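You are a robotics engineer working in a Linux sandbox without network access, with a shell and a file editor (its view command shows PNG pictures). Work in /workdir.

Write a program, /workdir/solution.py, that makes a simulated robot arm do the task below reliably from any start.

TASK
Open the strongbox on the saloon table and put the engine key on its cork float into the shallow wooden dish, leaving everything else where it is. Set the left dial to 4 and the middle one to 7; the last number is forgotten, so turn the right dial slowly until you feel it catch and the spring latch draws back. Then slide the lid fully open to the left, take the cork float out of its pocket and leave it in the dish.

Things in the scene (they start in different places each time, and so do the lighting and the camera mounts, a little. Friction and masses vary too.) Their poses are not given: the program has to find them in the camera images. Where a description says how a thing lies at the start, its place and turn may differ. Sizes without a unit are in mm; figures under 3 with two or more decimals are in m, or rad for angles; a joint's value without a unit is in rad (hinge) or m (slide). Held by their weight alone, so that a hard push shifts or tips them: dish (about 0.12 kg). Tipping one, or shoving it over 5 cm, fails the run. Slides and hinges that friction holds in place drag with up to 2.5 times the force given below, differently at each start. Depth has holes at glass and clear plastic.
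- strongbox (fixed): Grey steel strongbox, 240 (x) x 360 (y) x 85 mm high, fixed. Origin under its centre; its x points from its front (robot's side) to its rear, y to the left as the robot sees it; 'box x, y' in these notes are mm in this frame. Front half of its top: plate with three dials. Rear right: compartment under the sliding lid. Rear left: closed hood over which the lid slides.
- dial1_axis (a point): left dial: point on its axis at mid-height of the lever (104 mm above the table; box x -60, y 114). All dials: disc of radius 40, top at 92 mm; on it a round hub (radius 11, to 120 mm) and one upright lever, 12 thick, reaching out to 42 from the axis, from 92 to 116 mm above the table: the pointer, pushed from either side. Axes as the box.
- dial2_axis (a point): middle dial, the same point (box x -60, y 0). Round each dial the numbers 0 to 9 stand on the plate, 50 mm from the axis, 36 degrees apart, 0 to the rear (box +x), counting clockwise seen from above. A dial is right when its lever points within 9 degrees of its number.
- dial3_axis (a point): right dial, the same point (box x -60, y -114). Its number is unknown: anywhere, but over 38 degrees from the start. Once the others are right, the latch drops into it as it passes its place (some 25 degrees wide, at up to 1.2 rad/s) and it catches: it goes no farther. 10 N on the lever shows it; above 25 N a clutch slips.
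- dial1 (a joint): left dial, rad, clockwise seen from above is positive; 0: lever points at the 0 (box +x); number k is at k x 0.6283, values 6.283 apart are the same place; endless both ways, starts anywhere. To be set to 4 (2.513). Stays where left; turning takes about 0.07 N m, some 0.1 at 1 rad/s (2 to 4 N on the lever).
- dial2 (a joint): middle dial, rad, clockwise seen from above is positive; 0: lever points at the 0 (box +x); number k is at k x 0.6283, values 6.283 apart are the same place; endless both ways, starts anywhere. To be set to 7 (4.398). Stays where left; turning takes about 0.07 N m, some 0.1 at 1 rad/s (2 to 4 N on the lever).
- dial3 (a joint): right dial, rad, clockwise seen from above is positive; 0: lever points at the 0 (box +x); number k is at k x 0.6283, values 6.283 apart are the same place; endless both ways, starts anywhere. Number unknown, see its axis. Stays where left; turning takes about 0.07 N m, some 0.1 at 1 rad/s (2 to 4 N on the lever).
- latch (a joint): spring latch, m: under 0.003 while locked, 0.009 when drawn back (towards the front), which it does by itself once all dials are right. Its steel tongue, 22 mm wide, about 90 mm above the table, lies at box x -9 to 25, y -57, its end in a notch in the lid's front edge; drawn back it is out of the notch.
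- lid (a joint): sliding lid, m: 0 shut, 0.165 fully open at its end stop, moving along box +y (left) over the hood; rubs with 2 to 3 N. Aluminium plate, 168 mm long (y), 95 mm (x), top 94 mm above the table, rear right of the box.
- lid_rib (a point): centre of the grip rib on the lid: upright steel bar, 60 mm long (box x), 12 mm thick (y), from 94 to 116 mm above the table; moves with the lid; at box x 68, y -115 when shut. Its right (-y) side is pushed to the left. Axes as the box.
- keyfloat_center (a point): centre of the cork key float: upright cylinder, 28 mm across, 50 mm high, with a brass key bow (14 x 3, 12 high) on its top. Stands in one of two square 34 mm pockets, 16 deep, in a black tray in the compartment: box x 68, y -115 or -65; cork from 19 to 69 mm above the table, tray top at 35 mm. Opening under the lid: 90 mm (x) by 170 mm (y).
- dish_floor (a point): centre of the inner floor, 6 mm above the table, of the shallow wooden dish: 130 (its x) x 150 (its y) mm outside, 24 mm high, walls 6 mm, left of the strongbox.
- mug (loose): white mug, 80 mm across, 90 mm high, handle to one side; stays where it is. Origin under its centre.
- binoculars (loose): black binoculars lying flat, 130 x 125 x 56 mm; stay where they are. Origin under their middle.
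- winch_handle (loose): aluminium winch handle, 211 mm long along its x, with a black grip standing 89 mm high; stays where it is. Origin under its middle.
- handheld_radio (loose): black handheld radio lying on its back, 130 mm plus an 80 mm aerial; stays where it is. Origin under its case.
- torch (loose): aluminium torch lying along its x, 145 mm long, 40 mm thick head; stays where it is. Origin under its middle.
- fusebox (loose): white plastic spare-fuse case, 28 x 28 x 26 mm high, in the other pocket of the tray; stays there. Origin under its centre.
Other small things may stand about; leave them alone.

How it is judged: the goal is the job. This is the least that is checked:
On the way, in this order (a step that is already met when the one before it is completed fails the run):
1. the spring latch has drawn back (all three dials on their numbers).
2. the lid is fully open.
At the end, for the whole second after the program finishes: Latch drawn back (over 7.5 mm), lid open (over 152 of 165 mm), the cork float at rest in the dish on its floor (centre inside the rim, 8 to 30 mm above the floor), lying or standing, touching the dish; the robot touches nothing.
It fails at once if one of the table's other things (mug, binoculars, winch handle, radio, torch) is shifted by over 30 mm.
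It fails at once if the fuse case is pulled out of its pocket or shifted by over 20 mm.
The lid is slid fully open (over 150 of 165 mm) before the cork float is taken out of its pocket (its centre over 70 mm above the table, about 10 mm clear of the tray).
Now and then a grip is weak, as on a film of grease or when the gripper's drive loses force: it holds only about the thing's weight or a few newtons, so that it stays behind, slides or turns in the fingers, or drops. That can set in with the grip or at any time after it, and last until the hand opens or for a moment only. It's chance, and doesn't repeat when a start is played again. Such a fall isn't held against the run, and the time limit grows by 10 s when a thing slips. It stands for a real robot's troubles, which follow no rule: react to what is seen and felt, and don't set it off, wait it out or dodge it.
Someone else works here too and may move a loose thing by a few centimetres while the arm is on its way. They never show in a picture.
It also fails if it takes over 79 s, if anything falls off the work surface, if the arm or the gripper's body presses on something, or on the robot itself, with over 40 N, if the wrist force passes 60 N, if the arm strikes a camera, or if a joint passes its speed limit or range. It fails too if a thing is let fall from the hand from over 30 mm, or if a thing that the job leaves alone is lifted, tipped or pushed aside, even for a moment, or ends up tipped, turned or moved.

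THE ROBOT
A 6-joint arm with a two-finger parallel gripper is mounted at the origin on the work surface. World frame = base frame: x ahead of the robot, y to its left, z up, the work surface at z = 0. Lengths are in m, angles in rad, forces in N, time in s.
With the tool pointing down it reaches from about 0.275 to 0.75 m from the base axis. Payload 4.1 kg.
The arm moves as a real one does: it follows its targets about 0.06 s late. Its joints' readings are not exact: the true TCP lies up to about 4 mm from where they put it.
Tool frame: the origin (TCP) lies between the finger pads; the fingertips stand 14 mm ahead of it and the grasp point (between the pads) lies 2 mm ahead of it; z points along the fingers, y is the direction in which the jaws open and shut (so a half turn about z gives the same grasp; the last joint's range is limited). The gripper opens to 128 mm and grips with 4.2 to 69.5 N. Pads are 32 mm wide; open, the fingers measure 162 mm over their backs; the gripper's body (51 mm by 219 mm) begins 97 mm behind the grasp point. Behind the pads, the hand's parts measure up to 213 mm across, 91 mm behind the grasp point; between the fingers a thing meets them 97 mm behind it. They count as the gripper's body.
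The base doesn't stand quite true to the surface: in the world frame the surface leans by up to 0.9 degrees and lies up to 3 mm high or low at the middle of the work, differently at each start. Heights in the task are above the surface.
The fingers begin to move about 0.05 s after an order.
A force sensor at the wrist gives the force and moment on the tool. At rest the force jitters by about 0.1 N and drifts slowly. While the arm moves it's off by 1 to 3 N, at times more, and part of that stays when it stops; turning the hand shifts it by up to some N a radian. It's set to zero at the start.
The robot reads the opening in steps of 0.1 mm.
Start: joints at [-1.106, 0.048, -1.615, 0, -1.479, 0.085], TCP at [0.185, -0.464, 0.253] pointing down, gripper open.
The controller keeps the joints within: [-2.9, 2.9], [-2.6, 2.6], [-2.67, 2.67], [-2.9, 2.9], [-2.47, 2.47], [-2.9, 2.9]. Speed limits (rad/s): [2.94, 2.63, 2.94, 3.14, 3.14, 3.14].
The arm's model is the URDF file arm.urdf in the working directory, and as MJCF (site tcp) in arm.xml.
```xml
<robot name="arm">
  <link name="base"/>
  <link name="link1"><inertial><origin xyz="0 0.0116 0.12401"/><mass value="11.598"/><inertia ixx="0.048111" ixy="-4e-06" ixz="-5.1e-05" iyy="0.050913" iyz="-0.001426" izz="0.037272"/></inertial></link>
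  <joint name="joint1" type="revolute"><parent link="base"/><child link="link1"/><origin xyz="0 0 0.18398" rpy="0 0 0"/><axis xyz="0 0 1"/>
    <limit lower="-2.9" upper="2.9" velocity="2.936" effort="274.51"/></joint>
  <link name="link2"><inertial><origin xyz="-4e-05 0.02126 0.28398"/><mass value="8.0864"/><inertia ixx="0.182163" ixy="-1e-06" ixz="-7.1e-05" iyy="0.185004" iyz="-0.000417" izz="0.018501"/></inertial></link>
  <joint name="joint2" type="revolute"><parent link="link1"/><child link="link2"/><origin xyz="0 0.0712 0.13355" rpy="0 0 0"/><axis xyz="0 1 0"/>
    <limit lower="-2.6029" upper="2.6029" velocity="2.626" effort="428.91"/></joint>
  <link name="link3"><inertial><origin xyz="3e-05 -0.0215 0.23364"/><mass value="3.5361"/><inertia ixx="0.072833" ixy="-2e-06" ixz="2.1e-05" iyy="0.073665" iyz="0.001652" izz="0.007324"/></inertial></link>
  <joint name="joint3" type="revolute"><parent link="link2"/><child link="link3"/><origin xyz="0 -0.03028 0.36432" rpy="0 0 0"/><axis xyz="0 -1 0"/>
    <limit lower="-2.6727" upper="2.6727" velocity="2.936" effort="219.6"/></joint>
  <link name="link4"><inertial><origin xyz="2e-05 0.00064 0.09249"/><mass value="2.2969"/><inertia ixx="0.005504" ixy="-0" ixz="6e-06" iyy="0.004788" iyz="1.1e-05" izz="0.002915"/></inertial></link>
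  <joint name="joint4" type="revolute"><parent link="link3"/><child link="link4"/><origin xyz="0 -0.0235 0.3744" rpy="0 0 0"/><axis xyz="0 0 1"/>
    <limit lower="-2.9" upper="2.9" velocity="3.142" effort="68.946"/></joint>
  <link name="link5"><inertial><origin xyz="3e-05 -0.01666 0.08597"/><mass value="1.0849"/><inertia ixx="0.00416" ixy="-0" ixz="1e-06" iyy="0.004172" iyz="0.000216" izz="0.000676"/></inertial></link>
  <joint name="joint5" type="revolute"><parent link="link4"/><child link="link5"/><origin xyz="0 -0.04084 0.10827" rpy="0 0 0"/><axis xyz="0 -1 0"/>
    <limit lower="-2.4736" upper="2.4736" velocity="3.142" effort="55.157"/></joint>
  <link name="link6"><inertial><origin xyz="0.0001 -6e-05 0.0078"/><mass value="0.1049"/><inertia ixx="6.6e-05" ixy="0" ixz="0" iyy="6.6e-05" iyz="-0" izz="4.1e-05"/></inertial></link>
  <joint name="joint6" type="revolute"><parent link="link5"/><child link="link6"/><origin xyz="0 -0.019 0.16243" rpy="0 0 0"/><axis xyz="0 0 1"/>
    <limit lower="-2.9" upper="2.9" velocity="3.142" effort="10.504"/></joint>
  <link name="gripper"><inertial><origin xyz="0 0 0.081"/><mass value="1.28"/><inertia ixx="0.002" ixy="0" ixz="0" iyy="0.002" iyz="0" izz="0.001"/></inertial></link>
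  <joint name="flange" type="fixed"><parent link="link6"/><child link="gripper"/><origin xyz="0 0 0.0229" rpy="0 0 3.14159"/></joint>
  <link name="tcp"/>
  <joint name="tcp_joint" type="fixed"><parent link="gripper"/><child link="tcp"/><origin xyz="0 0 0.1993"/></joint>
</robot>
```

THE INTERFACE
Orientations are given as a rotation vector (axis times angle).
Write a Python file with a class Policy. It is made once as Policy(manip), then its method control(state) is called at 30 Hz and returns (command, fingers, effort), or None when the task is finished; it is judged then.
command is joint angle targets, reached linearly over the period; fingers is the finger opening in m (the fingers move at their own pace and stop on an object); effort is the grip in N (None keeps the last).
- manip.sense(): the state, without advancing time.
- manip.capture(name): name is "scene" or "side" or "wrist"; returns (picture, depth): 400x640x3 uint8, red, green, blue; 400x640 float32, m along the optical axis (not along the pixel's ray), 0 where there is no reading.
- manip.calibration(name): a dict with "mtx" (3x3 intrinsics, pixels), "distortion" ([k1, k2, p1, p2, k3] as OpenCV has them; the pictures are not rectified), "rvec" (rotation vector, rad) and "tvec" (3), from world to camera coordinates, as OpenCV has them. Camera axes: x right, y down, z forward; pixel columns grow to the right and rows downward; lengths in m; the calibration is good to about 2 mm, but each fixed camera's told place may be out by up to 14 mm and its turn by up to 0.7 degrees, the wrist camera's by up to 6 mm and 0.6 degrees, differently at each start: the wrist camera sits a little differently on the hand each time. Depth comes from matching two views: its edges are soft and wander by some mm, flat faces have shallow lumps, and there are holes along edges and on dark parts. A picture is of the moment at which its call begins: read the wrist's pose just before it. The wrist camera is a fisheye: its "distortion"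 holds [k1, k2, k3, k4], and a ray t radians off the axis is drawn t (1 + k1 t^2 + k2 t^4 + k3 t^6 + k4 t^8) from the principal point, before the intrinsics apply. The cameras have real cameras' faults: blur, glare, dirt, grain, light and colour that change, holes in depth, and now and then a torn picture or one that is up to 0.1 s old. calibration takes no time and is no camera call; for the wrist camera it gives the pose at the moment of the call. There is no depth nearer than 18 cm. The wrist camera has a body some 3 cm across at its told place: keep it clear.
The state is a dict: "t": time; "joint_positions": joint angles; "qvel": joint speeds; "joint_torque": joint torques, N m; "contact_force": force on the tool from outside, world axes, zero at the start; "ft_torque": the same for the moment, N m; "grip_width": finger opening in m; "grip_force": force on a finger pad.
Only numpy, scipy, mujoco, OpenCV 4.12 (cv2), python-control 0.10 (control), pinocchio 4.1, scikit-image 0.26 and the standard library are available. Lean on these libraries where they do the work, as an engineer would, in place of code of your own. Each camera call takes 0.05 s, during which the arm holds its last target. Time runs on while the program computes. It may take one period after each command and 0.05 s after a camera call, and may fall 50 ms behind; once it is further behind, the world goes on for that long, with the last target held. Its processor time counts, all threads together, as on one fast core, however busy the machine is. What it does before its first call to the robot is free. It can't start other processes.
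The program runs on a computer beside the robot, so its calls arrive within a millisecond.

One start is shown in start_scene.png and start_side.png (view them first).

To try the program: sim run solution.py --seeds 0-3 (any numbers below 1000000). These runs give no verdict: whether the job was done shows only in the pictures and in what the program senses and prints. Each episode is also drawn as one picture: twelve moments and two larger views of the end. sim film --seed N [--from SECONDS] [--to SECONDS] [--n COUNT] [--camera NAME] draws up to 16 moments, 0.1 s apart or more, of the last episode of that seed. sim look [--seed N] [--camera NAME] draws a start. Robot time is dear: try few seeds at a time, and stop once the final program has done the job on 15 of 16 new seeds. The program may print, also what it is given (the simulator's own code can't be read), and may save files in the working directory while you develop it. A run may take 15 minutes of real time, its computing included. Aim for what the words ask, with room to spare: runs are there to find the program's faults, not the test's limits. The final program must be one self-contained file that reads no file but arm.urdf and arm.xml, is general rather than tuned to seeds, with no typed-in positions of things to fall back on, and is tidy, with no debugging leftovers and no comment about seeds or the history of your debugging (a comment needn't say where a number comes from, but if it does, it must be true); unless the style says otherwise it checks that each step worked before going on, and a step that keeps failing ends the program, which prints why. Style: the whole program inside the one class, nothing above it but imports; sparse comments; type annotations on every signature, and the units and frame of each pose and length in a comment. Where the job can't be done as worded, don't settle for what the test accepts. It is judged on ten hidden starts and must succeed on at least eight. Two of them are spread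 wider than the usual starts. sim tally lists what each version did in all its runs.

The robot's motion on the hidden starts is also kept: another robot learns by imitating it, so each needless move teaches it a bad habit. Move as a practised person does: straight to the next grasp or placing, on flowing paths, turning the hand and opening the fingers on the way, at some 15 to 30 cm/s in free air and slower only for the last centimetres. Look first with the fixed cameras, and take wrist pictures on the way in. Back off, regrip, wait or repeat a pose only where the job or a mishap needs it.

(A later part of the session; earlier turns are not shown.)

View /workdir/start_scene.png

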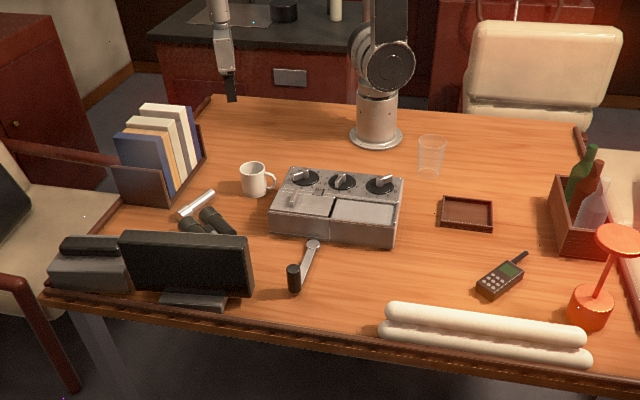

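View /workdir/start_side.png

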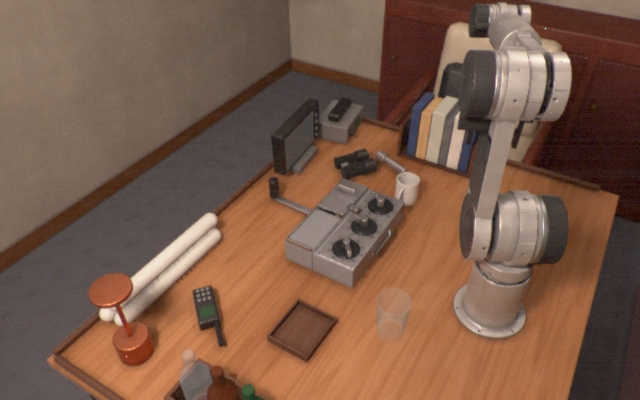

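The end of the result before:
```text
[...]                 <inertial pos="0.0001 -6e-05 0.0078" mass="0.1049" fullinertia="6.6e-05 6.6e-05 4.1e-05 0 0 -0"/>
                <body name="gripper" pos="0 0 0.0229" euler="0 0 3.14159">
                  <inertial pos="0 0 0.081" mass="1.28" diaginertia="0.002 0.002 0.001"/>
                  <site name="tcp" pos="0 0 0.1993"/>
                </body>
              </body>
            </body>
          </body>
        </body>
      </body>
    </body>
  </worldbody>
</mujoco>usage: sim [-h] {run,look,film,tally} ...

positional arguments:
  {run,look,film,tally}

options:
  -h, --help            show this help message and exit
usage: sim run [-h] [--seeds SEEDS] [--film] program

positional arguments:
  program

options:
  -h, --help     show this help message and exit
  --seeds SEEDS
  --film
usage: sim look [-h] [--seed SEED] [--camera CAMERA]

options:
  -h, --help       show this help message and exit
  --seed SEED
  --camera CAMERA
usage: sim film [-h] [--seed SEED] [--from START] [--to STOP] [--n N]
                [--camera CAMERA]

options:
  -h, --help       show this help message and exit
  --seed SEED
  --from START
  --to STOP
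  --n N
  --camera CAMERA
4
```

```bash
cd /workdir; mkdir -p dev data; cat > dev/cap.py <<'E'
import numpy as np, pickle, time, glob
class Policy:
    def __init__(s, m):
        s.m=m
    def control(s, st):
        d={'st':st}
        for n in ['scene','side','wrist']:
            d[n]=[(s.m.calibration(n),)+tuple(s.m.capture(n)) for _ in range(2)]
        k=len(glob.glob('/workdir/data/cap*.pkl'))
        import os
        fn='data/cap_%d.pkl'%int(abs(d['scene'][0][0]['tvec'][0])*1e7)
        pickle.dump(d,open(fn,'wb'))
        print(fn, st, [d[n][0][0] for n in ['scene','side','wrist']])
        return None
E
time sim run dev/cap.py --seeds 0-7; ls data pics
```

```text
seed 0: ran (1.6 s)
  peaks (forces smoothed over 0.04 s; joint_speed as a share of its limit): {'wrist_N': 0.04, 'joint_speed': 0.0}
  printed:
    data/cap_1194620.pkl {'t': 0.0, 'joint_positions': array([-1.10610264e+00,  4.81853374e-02, -1.61559897e+00,  8.44676712e-05,
           -1.47894550e+00,  8.48858871e-02]), 'qvel': array([ 3.97361944e-04, -3.15188590e-04, -3.16769576e-04,  8.23352712e-05,
           -1.96906802e-03, -1.09932054e-04]), 'joint_torque': array([-1.38472001e-01, -3.66999161e+01,  3.03093156e+01, -1.44547477e+00,
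            4.16012876e-02,  1.66117325e-02]), 'contact_force': array([0., 0., 0.]), 'ft_torque': array([-4.15078871e-05, -5.84029232e-04,  3.53285356e-04]), 'grip_force': 0.0, 'grip_width': 0.12851100000000001} [{'mtx': array([[504.22222222,   0.        , 333.5       ],
           [  0.        , 504.22222222, 211.38888889],
           [  0.        ,   0.        ,   1.        ]]), 'distortion': array([-0.0024,  0.    ,  0.    ,  0.    ,  0.    ]), 'rvec': array([ 1.54305391,  1.86934617, -0.86272405]), 'tvec': array([ 0.11946209, -0.27857495,  1.8933316 ])}, {'mtx': array([[507.11111111,   0.        , 324.72222222],
           [  0.        , 507.11111111, 212.83333333],
           [  0.        ,   0.        ,   1.        ]]), 'distortion': array([-0.0007,  0.    ,  0.    ,  0.    ,  0.    ]), 'rvec': array([ 0.77182399, -2.57685251,  1.1433475 ]), 'tvec': array([0.4679901 , 0.29226828, 1.42080265])}, {'mtx': array([[419.3,   0. , 319.5],
           [  0. , 419. , 199.5],
           [  0. ,   0. ,   1. ]]), 'distortion': array([-0.012,  0.   ,  0.   ,  0.   ]), 'rvec': array([-0.57991598,  3.02259763,  0.35906361]), 'tvec': array([-0.010295  ,  0.45446677,  0.5529929 ])}]
seed 1: ran (1.6 s)
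  peaks (forces smoothed over 0.04 s; joint_speed as a share of its limit): {'wrist_N': 0.02, 'joint_speed': 0.0}
  printed:
    data/cap_1054618.pkl {'t': 0.0, 'joint_positions': array([-1.10610490e+00,  4.81910346e-02, -1.61560750e+00,  7.08227323e-05,
           -1.47894314e+00,  8.49033917e-02]), 'qvel': array([-3.28782335e-04,  7.18554887e-05, -7.01183067e-04,  4.49389069e-05,
            9.95129605e-04,  5.65442664e-04]), 'joint_torque': array([  0.38760786, -36.87511089,  30.30895014,  -1.3702043 ,
             0.07597711,   0.03869644]), 'contact_force': array([0., 0., 0.]), 'ft_torque': array([0.00676923, 0.00451256, 0.00255072]), 'grip_force': 0.0, 'grip_width': 0.12851100000000001} [{'mtx': array([[504.22222222,   0.        , 333.5       ],
           [  0.        , 504.22222222, 211.38888889],
           [  0.        ,   0.        ,   1.        ]]), 'distortion': array([-0.0024,  0.    ,  0.    ,  0.    ,  0.    ]), 'rvec': array([ 1.55250006,  1.8317902 , -0.87989386]), 'tvec': array([ 0.1054619 , -0.29595114,  1.87381272])}, {'mtx': array([[507.11111111,   0.        , 324.72222222],
           [  0.        , 507.11111111, 212.83333333],
           [  0.        ,   0.        ,   1.        ]]), 'distortion': array([-0.0007,  0.    ,  0.    ,  0.    ,  0.    ]), 'rvec': array([ 0.71944358, -2.59034749,  1.14611404]), 'tvec': array([0.48069555, 0.27874491, 1.44445723])}, {'mtx': array([[419.3,   0. , 319.5],
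           [  0. , 419. , 199.5],
           [  0. ,   0. ,   1. ]]), 'distortion': array([-0.012,  0.   ,  0.   ,  0.   ]), 'rvec': array([-0.57990147,  3.02259548,  0.35905779]), 'tvec': array([-0.01030035,  0.45446765,  0.55299486])}]
seed 2: ran (1.6 s)
  peaks (forces smoothed over 0.04 s; joint_speed as a share of its limit): {'wrist_N': 0.03, 'joint_speed': 0.0}
  printed:
    data/cap_1353522.pkl {'t': 0.0, 'joint_positions': array([-1.10608494e+00,  4.81919630e-02, -1.61560415e+00,  8.59076869e-05,
           -1.47895141e+00,  8.49086051e-02]), 'qvel': array([-0.00030196, -0.00033319,  0.00040528,  0.000621  ,  0.0005138 ,
           -0.00079591]), 'joint_torque': array([-2.59515703e-01, -3.67669677e+01,  3.03113045e+01, -1.46261801e+00,
            4.76710005e-02, -2.99506539e-02]), 'contact_force': array([0., 0., 0.]), 'ft_torque': array([-0.00010392,  0.00098342,  0.00074159]), 'grip_force': 0.0, 'grip_width': 0.12851100000000001} [{'mtx': array([[504.22222222,   0.        , 333.5       ],
           [  0.        , 504.22222222, 211.38888889],
           [  0.        ,   0.        ,   1.        ]]), 'distortion': array([-0.0024,  0.    ,  0.    ,  0.    ,  0.    ]), 'rvec': array([ 1.55896457,  1.8699063 , -0.88390494]), 'tvec': array([ 0.13535227, -0.30873981,  1.88938345])}, {'mtx': array([[507.11111111,   0.        , 324.72222222],
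           [  0.        , 507.11111111, 212.83333333],
           [  0.        ,   0.        ,   1.        ]]), 'distortion': array([-0.0007,  0.    ,  0.    ,  0.    ,  0.    ]), 'rvec': array([ 0.74751324, -2.56617303,  1.13241335]), 'tvec': array([0.49854444, 0.30002938, 1.4520926 ])}, {'mtx': array([[419.3,   0. , 319.5],
           [  0. , 419. , 199.5],
           [  0. ,   0. ,   1. ]]), 'distortion': array([-0.012,  0.   ,  0.   ,  0.   ]), 'rvec': array([-0.57991946,  3.02259787,  0.35906498]), 'tvec': array([-0.01029847,  0.45446259,  0.55299783])}]
seed 3: ran (1.6 s)
  peaks (forces smoothed over 0.04 s; joint_speed as a share of its limit): {'wrist_N': 0.04, 'joint_speed': 0.0}
  printed:
    data/cap_1449912.pkl {'t': 0.0, 'joint_positions': array([-1.10608848e+00,  4.81916245e-02, -1.61560781e+00,  8.85788722e-05,
           -1.47893093e+00,  8.48996304e-02]), 'qvel': array([-0.00031665,  0.00047621, -0.00022348,  0.00058491,  0.00042636,
           -0.00032332]), 'joint_torque': array([-4.68543805e-01, -3.73235717e+01,  3.02206344e+01, -1.45162792e+00,
            1.95221341e-02, -5.95145884e-03]), 'contact_force': array([0., 0., 0.]), 'ft_torque': array([-0.00532904,  0.00083467,  0.00406246]), 'grip_force': 0.0, 'grip_width': 0.12851100000000001} [{'mtx': array([[504.22222222,   0.        , 333.5       ],
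           [  0.        , 504.22222222, 211.38888889],
           [  0.        ,   0.        ,   1.        ]]), 'distortion': array([-0.0024,  0.    ,  0.    ,  0.    ,  0.    ]), 'rvec': array([ 1.57144303,  1.87866244, -0.87753174]), 'tvec': array([ 0.14499127, -0.31854417,  1.88372572])}, {'mtx': array([[507.11111111,   0.        , 324.72222222],
           [  0.        , 507.11111111, 212.83333333],
           [  0.        ,   0.        ,   1.        ]]), 'distortion': array([-0.0007,  0.    ,  0.    ,  0.    ,  0.    ]), 'rvec': array([ 0.72887244, -2.54424002,  1.19288904]), 'tvec': array([0.45994357, 0.30317962, 1.43667051])}, {'mtx': array([[419.3,   0. , 319.5],
           [  0. , 419. , 199.5],
           [  0. ,   0. ,   1. ]]), 'distortion': array([-0.012,  0.   ,  0.   ,  0.   ]), 'rvec': array([-0.57992516,  3.02260267,  0.35905811]), 'tvec': array([-0.01029257,  0.45446956,  0.55299239])}]
seed 4: ran (1.6 s)
  peaks (forces smoothed over 0.04 s; joint_speed as a share of its limit): {'wrist_N': 0.02, 'joint_speed': 0.0}
  printed:
    data/cap_1072068.pkl {'t': 0.0, 'joint_positions': array([-1.10610221e+00,  4.81948818e-02, -1.61450751e+00,  8.25047176e-05,
           -1.47894106e+00,  8.48991689e-02]), 'qvel': array([-3.47618542e-05,  2.00928312e-04, -8.92863253e-04, -9.07163076e-04,
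            2.08016714e-04,  1.63111367e-04]), 'joint_torque': array([ 3.19884099e-01, -3.71099328e+01,  3.21306134e+01, -1.37168789e+00,
           -1.27255746e-02, -2.27637210e-02]), 'contact_force': array([0., 0., 0.]), 'ft_torque': array([ 0.00094533, -0.00176808,  0.00827376]), 'grip_force': 0.0, 'grip_width': 0.12851100000000001} [{'mtx': array([[504.22222222,   0.        , 333.5       ],
           [  0.        , 504.22222222, 211.38888889],
           [  0.        ,   0.        ,   1.        ]]), 'distortion': array([-0.0024,  0.    ,  0.    ,  0.    ,  0.    ]), 'rvec': array([ 1.54901715,  1.83624207, -0.9134988 ]), 'tvec': array([ 0.10720687, -0.25377065,  1.90816655])}, {'mtx': array([[507.11111111,   0.        , 324.72222222],
           [  0.        , 507.11111111, 212.83333333],
           [  0.        ,   0.        ,   1.        ]]), 'distortion': array([-0.0007,  0.    ,  0.    ,  0.    ,  0.    ]), 'rvec': array([ 0.73812855, -2.60866452,  1.13720811]), 'tvec': array([0.4585309 , 0.29288164, 1.44080493])}, {'mtx': array([[419.3,   0. , 319.5],
           [  0. , 419. , 199.5],
           [  0. ,   0. ,   1. ]]), 'distortion': array([-0.012,  0.   ,  0.   ,  0.   ]), 'rvec': array([-0.58001209,  3.02306623,  0.3574698 ]), 'tvec': array([-0.01023456,  0.45519708,  0.55314982])}]
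seed 5: ran (1.6 s)
  peaks (forces smoothed over 0.04 s; joint_speed as a share of its limit): {'wrist_N': 0.02, 'joint_speed': 0.0}
  printed:
    data/cap_1549894.pkl {'t': 0.0, 'joint_positions': array([-1.10609112e+00,  4.81825131e-02, -1.61560904e+00,  7.44976550e-05,
           -1.47894221e+00,  8.48910278e-02]), 'qvel': array([ 1.94123928e-04,  8.82462427e-04, -5.97718068e-04, -7.73400812e-04,
            3.56422768e-04, -7.48258709e-05]), 'joint_torque': array([-2.44747884e-01, -3.67084982e+01,  3.02860609e+01, -1.42069154e+00,
            1.42474793e-02,  1.93428311e-02]), 'contact_force': array([0., 0., 0.]), 'ft_torque': array([-0.00796259, -0.00280053, -0.00067932]), 'grip_force': 0.0, 'grip_width': 0.12851100000000001} [{'mtx': array([[504.22222222,   0.        , 333.5       ],
           [  0.        , 504.22222222, 211.38888889],
           [  0.        ,   0.        ,   1.        ]]), 'distortion': array([-0.0024,  0.    ,  0.    ,  0.    ,  0.    ]), 'rvec': array([ 1.5201394 ,  1.88042062, -0.87015343]), 'tvec': array([ 0.1549895 , -0.28269337,  1.88758484])}, {'mtx': array([[507.11111111,   0.        , 324.72222222],
           [  0.        , 507.11111111, 212.83333333],
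           [  0.        ,   0.        ,   1.        ]]), 'distortion': array([-0.0007,  0.    ,  0.    ,  0.    ,  0.    ]), 'rvec': array([ 0.70604329, -2.56687976,  1.13050837]), 'tvec': array([0.48144819, 0.2889429 , 1.44246847])}, {'mtx': array([[419.3,   0. , 319.5],
           [  0. , 419. , 199.5],
           [  0. ,   0. ,   1. ]]), 'distortion': array([-0.012,  0.   ,  0.   ,  0.   ]), 'rvec': array([-0.57991855,  3.02259789,  0.35906451]), 'tvec': array([-0.01029834,  0.45446212,  0.55299672])}]
seed 6: ran (1.6 s)
  peaks (forces smoothed over 0.04 s; joint_speed as a share of its limit): {'wrist_N': 0.05, 'joint_speed': 0.0}
  printed:
    data/cap_1196176.pkl {'t': 0.0, 'joint_positions': array([-1.10610983e+00,  4.81847392e-02, -1.61450910e+00,  7.45089418e-05,
           -1.47895425e+00,  8.49076658e-02]), 'qvel': array([-0.0005949 ,  0.00068796,  0.00045321, -0.00043484, -0.0006754 ,
            0.00012452]), 'joint_torque': array([ 2.35831864e-01, -3.68574421e+01,  3.21761618e+01, -1.33651078e+00,
            8.86990051e-02,  1.85846061e-02]), 'contact_force': array([0., 0., 0.]), 'ft_torque': array([ 0.00098487, -0.00532869,  0.00367433]), 'grip_force': 0.0, 'grip_width': 0.12851100000000001} [{'mtx': array([[504.22222222,   0.        , 333.5       ],
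           [  0.        , 504.22222222, 211.38888889],
           [  0.        ,   0.        ,   1.        ]]), 'distortion': array([-0.0024,  0.    ,  0.    ,  0.    ,  0.    ]), 'rvec': array([ 1.55321756,  1.85887846, -0.87826516]), 'tvec': array([ 0.11961768, -0.29322152,  1.89267329])}, {'mtx': array([[507.11111111,   0.        , 324.72222222],
           [  0.        , 507.11111111, 212.83333333],
           [  0.        ,   0.        ,   1.        ]]), 'distortion': array([-0.0007,  0.    ,  0.    ,  0.    ,  0.    ]), 'rvec': array([ 0.75923775, -2.57795981,  1.17248208]), 'tvec': array([0.46092555, 0.32398161, 1.44259235])}, {'mtx': array([[419.3,   0. , 319.5],
           [  0. , 419. , 199.5],
           [  0. ,   0. ,   1. ]]), 'distortion': array([-0.012,  0.   ,  0.   ,  0.   ]), 'rvec': array([-0.580014  ,  3.02306625,  0.35746959]), 'tvec': array([-0.01023539,  0.45519536,  0.55314998])}]
seed 7: ran (1.6 s)
  peaks (forces smoothed over 0.04 s; joint_speed as a share of its limit): {'wrist_N': 0.03, 'joint_speed': 0.0}
  printed:
    data/cap_1213216.pkl {'t': 0.0, 'joint_positions': array([-1.10609618e+00,  4.81927497e-02, -1.61560909e+00,  7.47564819e-05,
           -1.47894001e+00,  8.48932761e-02]), 'qvel': array([-2.80483269e-04,  6.46631525e-05, -1.59645279e-04, -2.06253600e-05,
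            7.59623175e-04, -4.34579424e-04]), 'joint_torque': array([-4.18866943e-01, -3.67742434e+01,  3.02703122e+01, -1.38901539e+00,
            1.78864027e-02, -5.79340163e-02]), 'contact_force': array([0., 0., 0.]), 'ft_torque': array([ 0.00627946, -0.00218875, -0.00579785]), 'grip_force': 0.0, 'grip_width': 0.12851100000000001} [{'mtx': array([[504.22222222,   0.        , 333.5       ],
           [  0.        , 504.22222222, 211.38888889],
           [  0.        ,   0.        ,   1.        ]]), 'distortion': array([-0.0024,  0.    ,  0.    ,  0.    ,  0.    ]), 'rvec': array([ 1.57585751,  1.84296229, -0.88366797]), 'tvec': array([ 0.12132161, -0.28840654,  1.8586289 ])}, {'mtx': array([[507.11111111,   0.        , 324.72222222],
           [  0.        , 507.11111111, 212.83333333],
           [  0.        ,   0.        ,   1.        ]]), 'distortion': array([-0.0007,  0.    ,  0.    ,  0.    ,  0.    ]), 'rvec': array([ 0.71952968, -2.57492383,  1.10146231]), 'tvec': array([0.48147661, 0.26101971, 1.43979544])}, {'mtx': array([[419.3,   0. , 319.5],
           [  0. , 419. , 199.5],
           [  0. ,   0. ,   1. ]]), 'distortion': array([-0.012,  0.   ,  0.   ,  0.   ]), 'rvec': array([-0.57992377,  3.0226003 ,  0.3590629 ]), 'tvec': array([-0.01029164,  0.45446847,  0.55299402])}]
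8 run
data:
cap_1054618.pkl
cap_1072068.pkl
cap_1194620.pkl
cap_1196176.pkl
cap_1213216.pkl
cap_1353522.pkl
cap_1449912.pkl
cap_1549894.pkl

pics:

real	0m11.370s
user	0m0.024s
sys	0m0.005s
```

```bash
cd /workdir; i=0; for k in 1194620 1054618 1353522 1449912 1072068 1549894 1196176 1213216; do mv data/cap_$k.pkl data/s$i.pkl; i=$((i+1)); done
cat > dev/v.py <<'E'
import numpy as np,pickle,cv2,mujoco
def cloud(c,dep):
    u,v=np.meshgrid(np.arange(640.),np.arange(400.))
    r=cv2.undistortPoints(np.stack([u,v],-1).reshape(-1,1,2),c['mtx'],c['distortion']).reshape(400,640,2)
    P=np.dstack([r,np.ones((400,640))])*dep[...,None]
    R=cv2.Rodrigues(c['rvec'])[0]
    return (P-c['tvec'])@R
rows=[];H=[]
for i in range(8):
    d=pickle.load(open(f'data/s{i}.pkl','rb'))
    rows.append(d['scene'][0][1])
    hs=[]
    for n in['scene','side']:
        c,im,dep=d[n][0]
        P=cloud(c,dep)[dep>0]
        g=np.full((250,350),-.02)
        ix=((.95-P[:,0])/.004).astype(int);iy=((.7-P[:,1])/.004).astype(int)
        ok=(ix>=0)&(ix<250)&(iy>=0)&(iy<350)
        np.maximum.at(g,(ix[ok],iy[ok]),P[ok,2])
        hs.append(cv2.applyColorMap(np.clip((g+.02)/.16*255,0,255).astype(np.uint8),cv2.COLORMAP_TURBO))
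    H.append(np.hstack(hs))
cv2.imwrite('pics/a.png',np.vstack([np.hstack(rows[i:i+3]) for i in(0,3)]+[np.hstack(rows[6:]+[d['wrist'][0][1]])])[...,::-1])
cv2.imwrite('pics/b.png',np.vstack([np.hstack(H[i:i+2]) for i in(0,2,4,6)]))
m=mujoco.MjModel.from_xml_path('arm.xml');D=mujoco.MjData(m);D.qpos[:]=d['st']['joint_positions'];mujoco.mj_kinematics(m,D)
p=D.site_xpos[0];R=D.site_xmat[0].reshape(3,3);print(p,R)
for n in ['scene','side','wrist']:
    c=d[n][0][0];Rc=cv2.Rodrigues(c['rvec'])[0];pc=-Rc.T@c['tvec'];print(n,pc)
print(R.T@(pc-p),R.T@Rc.T)
E
python3 dev/v.py
```

View /workdir/pics/a.png

View /workdir/pics/b.png

```text
[ 0.18514716 -0.46391291  0.25196653] [[ 3.70736909e-01 -9.28737823e-01 -4.48474207e-04]
 [-9.28737217e-01 -3.70737179e-01  1.06069947e-03]
 [-1.15137778e-03  2.32742442e-05 -9.99999337e-01]]
scene [1.62244278 0.1433105  0.94844092]
side [-0.08885303  0.97376351  1.1903158 ]
wrist [ 0.20119636 -0.53476478  0.43127317]
[ 0.07154635  0.0113661  -0.17938888] [[-8.53179426e-04 -9.72502442e-01 -2.32891115e-01]
 [ 9.99998572e-01 -4.90057049e-04 -1.61704980e-03]
 [ 1.45845495e-03 -2.32892162e-01  9.72501472e-01]]
```

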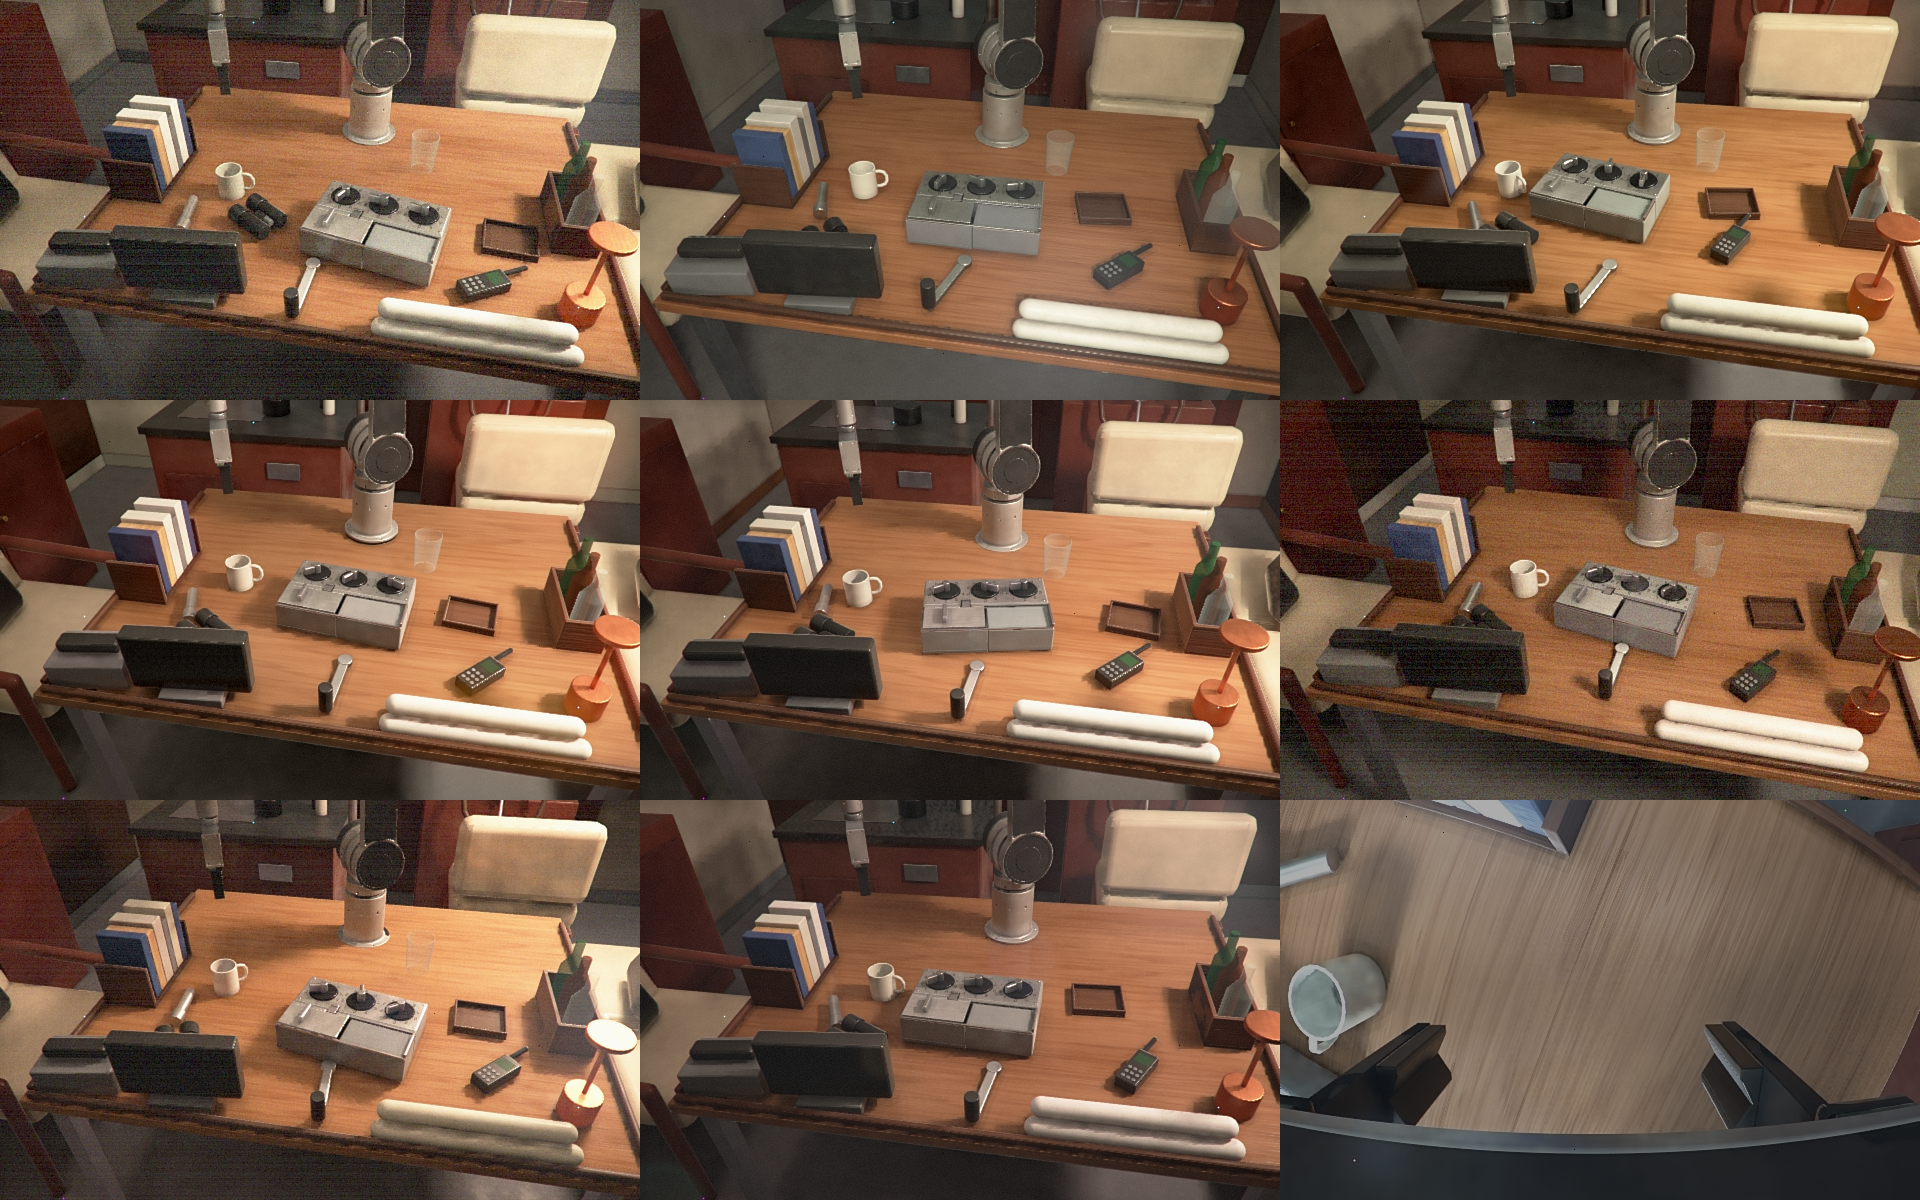

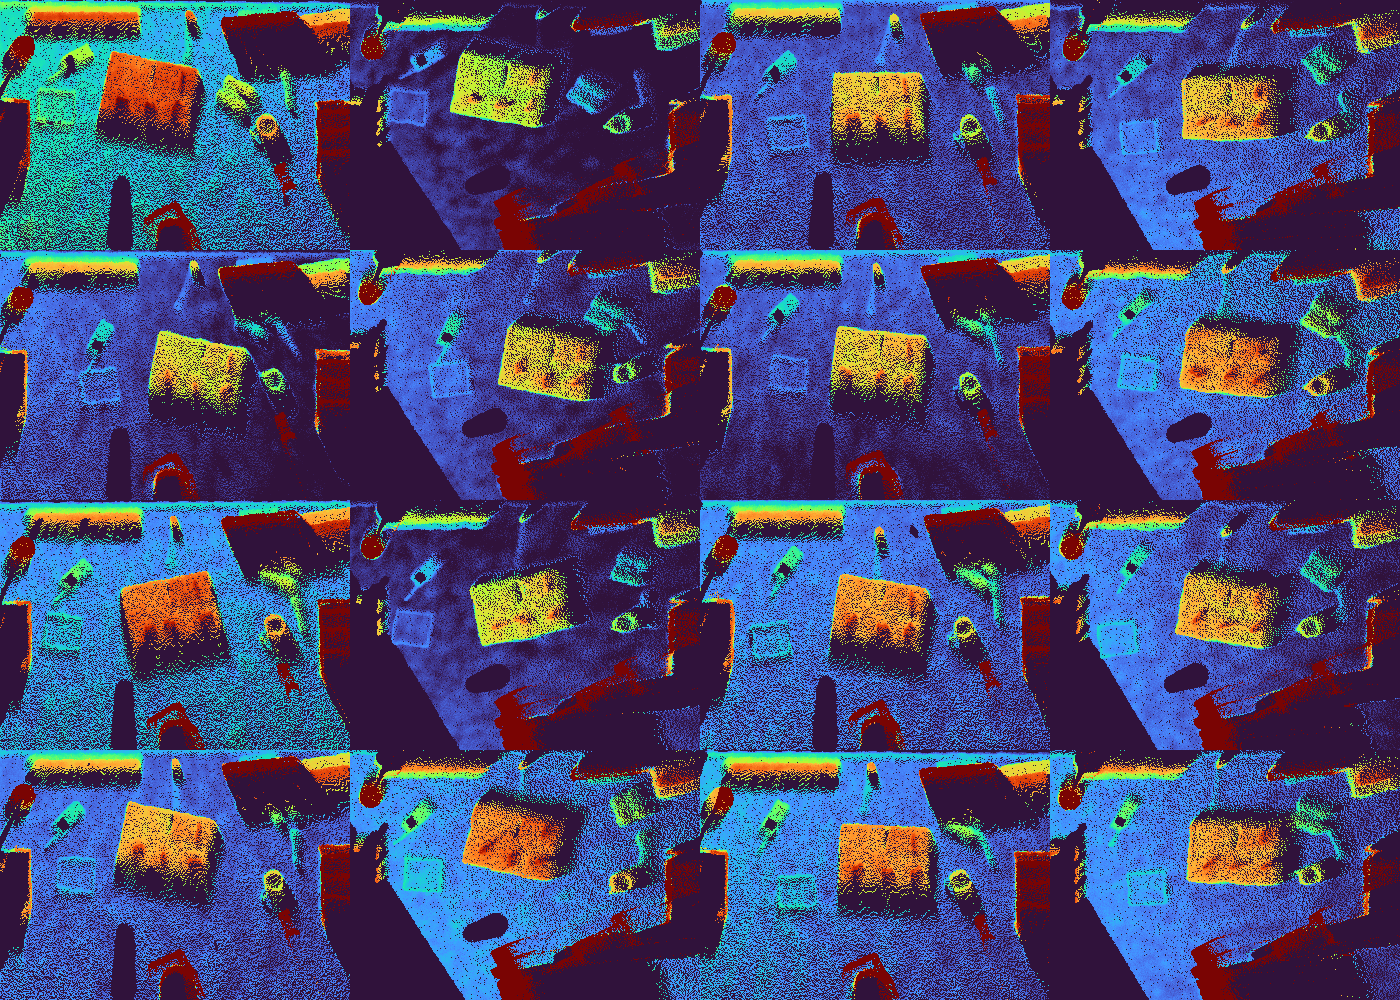

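```bash
cd /workdir; cat > dev/look.py <<'E'
import numpy as np, pickle, mujoco, cv2
from scipy.spatial.transform import Rotation as Ro
class Policy:
    def __init__(s, m):
        s.m=m; s.M=mujoco.MjModel.from_xml_path('arm.xml'); s.D=mujoco.MjData(s.M); s.g=s.run(); s.log=[]; s.w=.128
    def control(s, st):
        s.st=st
        return next(s.g,None)
    def fk(s,q):
        s.D.qpos[:]=q; mujoco.mj_kinematics(s.M,s.D); mujoco.mj_comPos(s.M,s.D)
        return s.D.site_xpos[0].copy(), s.D.site_xmat[0].reshape(3,3).copy()
    def ik(s,p,yaw,q):
        Rt=Ro.from_euler('xz',[np.pi,yaw]).as_matrix(); q=q.copy(); J=np.zeros((6,6))
        for _ in range(5):
            a,R=s.fk(q); e=np.r_[p-a,Ro.from_matrix(Rt@R.T).as_rotvec()]
            mujoco.mj_jacSite(s.M,s.D,J[:3],J[3:],0); q+=np.linalg.solve(J,e)
        return q
    def go(s,x,T):
        x=np.array(x);x0=s.x.copy();n=int(T*30)
        for i in range(1,n+8):
            u=min(1,i/n);u=u**3*(10-15*u+6*u*u);s.x=x0+(x-x0)*u
            s.q=s.ik(s.x[:3],s.x[3],s.q); yield s.q,s.w,20
    def snap(s,n):
        c=s.m.calibration(n);st=s.m.sense();im,d=s.m.capture(n);s.log.append((n,c,im,d,st));return c,im,d
    def run(s):
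        s.q=s.st['joint_positions'];p,R=s.fk(s.q);s.x=np.r_[p,np.arctan2(R[1,0],R[0,0])]
        s.snap('scene');c,im,dep=s.snap('side');s.snap('wrist')
        u,v=np.meshgrid(np.arange(640.),np.arange(400.));K=c['mtx']
        P=(np.dstack([(u-K[0,2])/K[0,0],(v-K[1,2])/K[1,1],u*0+1])*dep[...,None]-c['tvec'])@cv2.Rodrigues(c['rvec'])[0]
        P=P[dep>0];P=P[(abs(P[:,0]-.5)<.3)&(abs(P[:,1])<.4)];h=P[:,2]-np.percentile(P[:,2],35);P=P[(h>.065)&(h<.13)]
        g=np.zeros((200,200),np.uint8);g[((P[:,1]+.5)/.005).astype(int),(P[:,0]/.005).astype(int)]=1
        g=cv2.morphologyEx(cv2.morphologyEx(g,cv2.MORPH_CLOSE,np.ones((3,3))),cv2.MORPH_OPEN,np.ones((9,9)))
        (x,y),(w,h),a=cv2.minAreaRect(max(cv2.findContours(g,0,2)[0],key=cv2.contourArea));a=np.radians((a+45)%90-45)
        o=np.array([x*.005,y*.005-.5]);Rb=np.array([[np.cos(a),-np.sin(a)],[np.sin(a),np.cos(a)]]);print(o,a,w,h)
        for (bx,by,z,yaw,w,T) in [(-.05,0,.25,0,.128,2.5),(-.05,0,.25,0,.06,1),(-.05,0,.25,0,0,1),(-.1,0,.22,0,0,1),(-.1,0,.17,0,0,1),(-.06,.06,.15,0,0,1),(-.06,0,.2,1.57,0,2),(-.06,0,.2,-1.0,0.128,2.5)]:
            s.w=w
            yield from s.go(np.r_[o+Rb@[bx,by],z,a+yaw],T); s.snap('wrist'); print(s.st['contact_force'],s.st['grip_width'])
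            if w==0: s.snap('scene')
        pickle.dump((s.log,o,a),open('data/l_%d.pkl'%int(abs(s.log[0][1]['tvec'][0])*1e7),'wb'))
E
sim run dev/look.py --seeds 0-2; cat > dev/v2.py <<'E'
import numpy as np,pickle,cv2
L,o,a=pickle.load(open('data/l_1054618.pkl','rb'))
W=[l[2] for l in L if l[0]=='wrist']
cv2.imwrite('pics/a.png',np.vstack([np.hstack(W[i:i+3]) for i in(0,3,6)])[...,::-1])
W=[cv2.applyColorMap(np.clip((l[3]-.15)/.35*255,0,255).astype(np.uint8),cv2.COLORMAP_TURBO) for l in L if l[0]=='wrist']
cv2.imwrite('pics/b.png',np.vstack([np.hstack(W[i:i+3]) for i in(0,3,6)]))
E
python3 dev/v2.py; ls pics
```

View /workdir/pics/a.png

View /workdir/pics/b.png

```text
seed 0: ran (15.97 s)
  peaks (forces smoothed over 0.04 s; joint_speed as a share of its limit): {'wrist_N': 0.9, 'joint_speed': 0.61}
  printed:
    [0.5873394  0.09360016] -0.1767088609680822 75.3438720703125 51.64728546142578
    [-0.99917642 -0.45273013 -0.18803058] 0.12798700000000002
    [-1.13537742 -0.29860835 -0.13994643] 0.059998
    [-1.00963176 -0.16081763 -0.05683102] 0.000393
    [-1.35643446 -0.01994964 -0.15090587] 0.000393
    [-1.03316972 -0.03400966  0.00465265] 0.000393
    [-1.11563148 -0.21186128  0.04788904] 0.000393
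    [-0.78349923 -1.70110269 -0.25738824] 0.000393
    [-0.18537607  0.0577975  -0.00929522] 0.12798700000000002
seed 1: ran (15.97 s)
  peaks (forces smoothed over 0.04 s; joint_speed as a share of its limit): {'wrist_N': 0.72, 'joint_speed': 0.61}
  printed:
    [ 0.5125 -0.0175] 0.0 75.0 49.0
    [-0.03060464  1.17331832 -0.10970095] 0.12798700000000002
    [ 0.02562374  1.17175069 -0.21927067] 0.059998
    [ 0.08126871  1.12802106 -0.1902339 ] 0.000393
    [ 0.53059104  0.96709098 -0.11275037] 0.000393
    [0.39147386 0.88069842 0.47697843] 0.000393
    [0.19032621 0.92993237 0.19686384] 0.000393
    [-0.28782216  1.34929813 -0.30227277] 0.000393
    [-0.02967883  0.36559335 -0.15199716] 0.12798700000000002
seed 2: ran (15.97 s)
  peaks (forces smoothed over 0.04 s; joint_speed as a share of its limit): {'wrist_N': 0.7, 'joint_speed': 0.61}
  printed:
    [ 0.49723999 -0.09518002] -0.17985352158324777 74.86355590820312 51.519004821777344
    [-0.09486945  0.26395943 -0.23933629] 0.12798700000000002
    [ 0.14397901 -0.23449345 -0.22294331] 0.059998
    [ 0.49569073 -0.20258814 -0.01120327] 0.000393
    [-0.06184488 -0.13491958 -0.35763118] 0.000393
    [0.00806352 0.27088084 0.16097453] 0.000393
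    [-0.16780234 -0.00032812 -0.04936631] 0.000393
    [-0.29750144  0.08191352 -0.07783689] 0.000393
    [0.08130115 0.12759151 0.00675899] 0.12798700000000002
seed 0 drawn, picture: /workdir/pics/film_11_0.png
seed 1 drawn, picture: /workdir/pics/film_11_1.png
seed 2 drawn, picture: /workdir/pics/film_11_2.png
3 run
a.png
b.png
film_11_0.png
film_11_1.png
film_11_2.png
```

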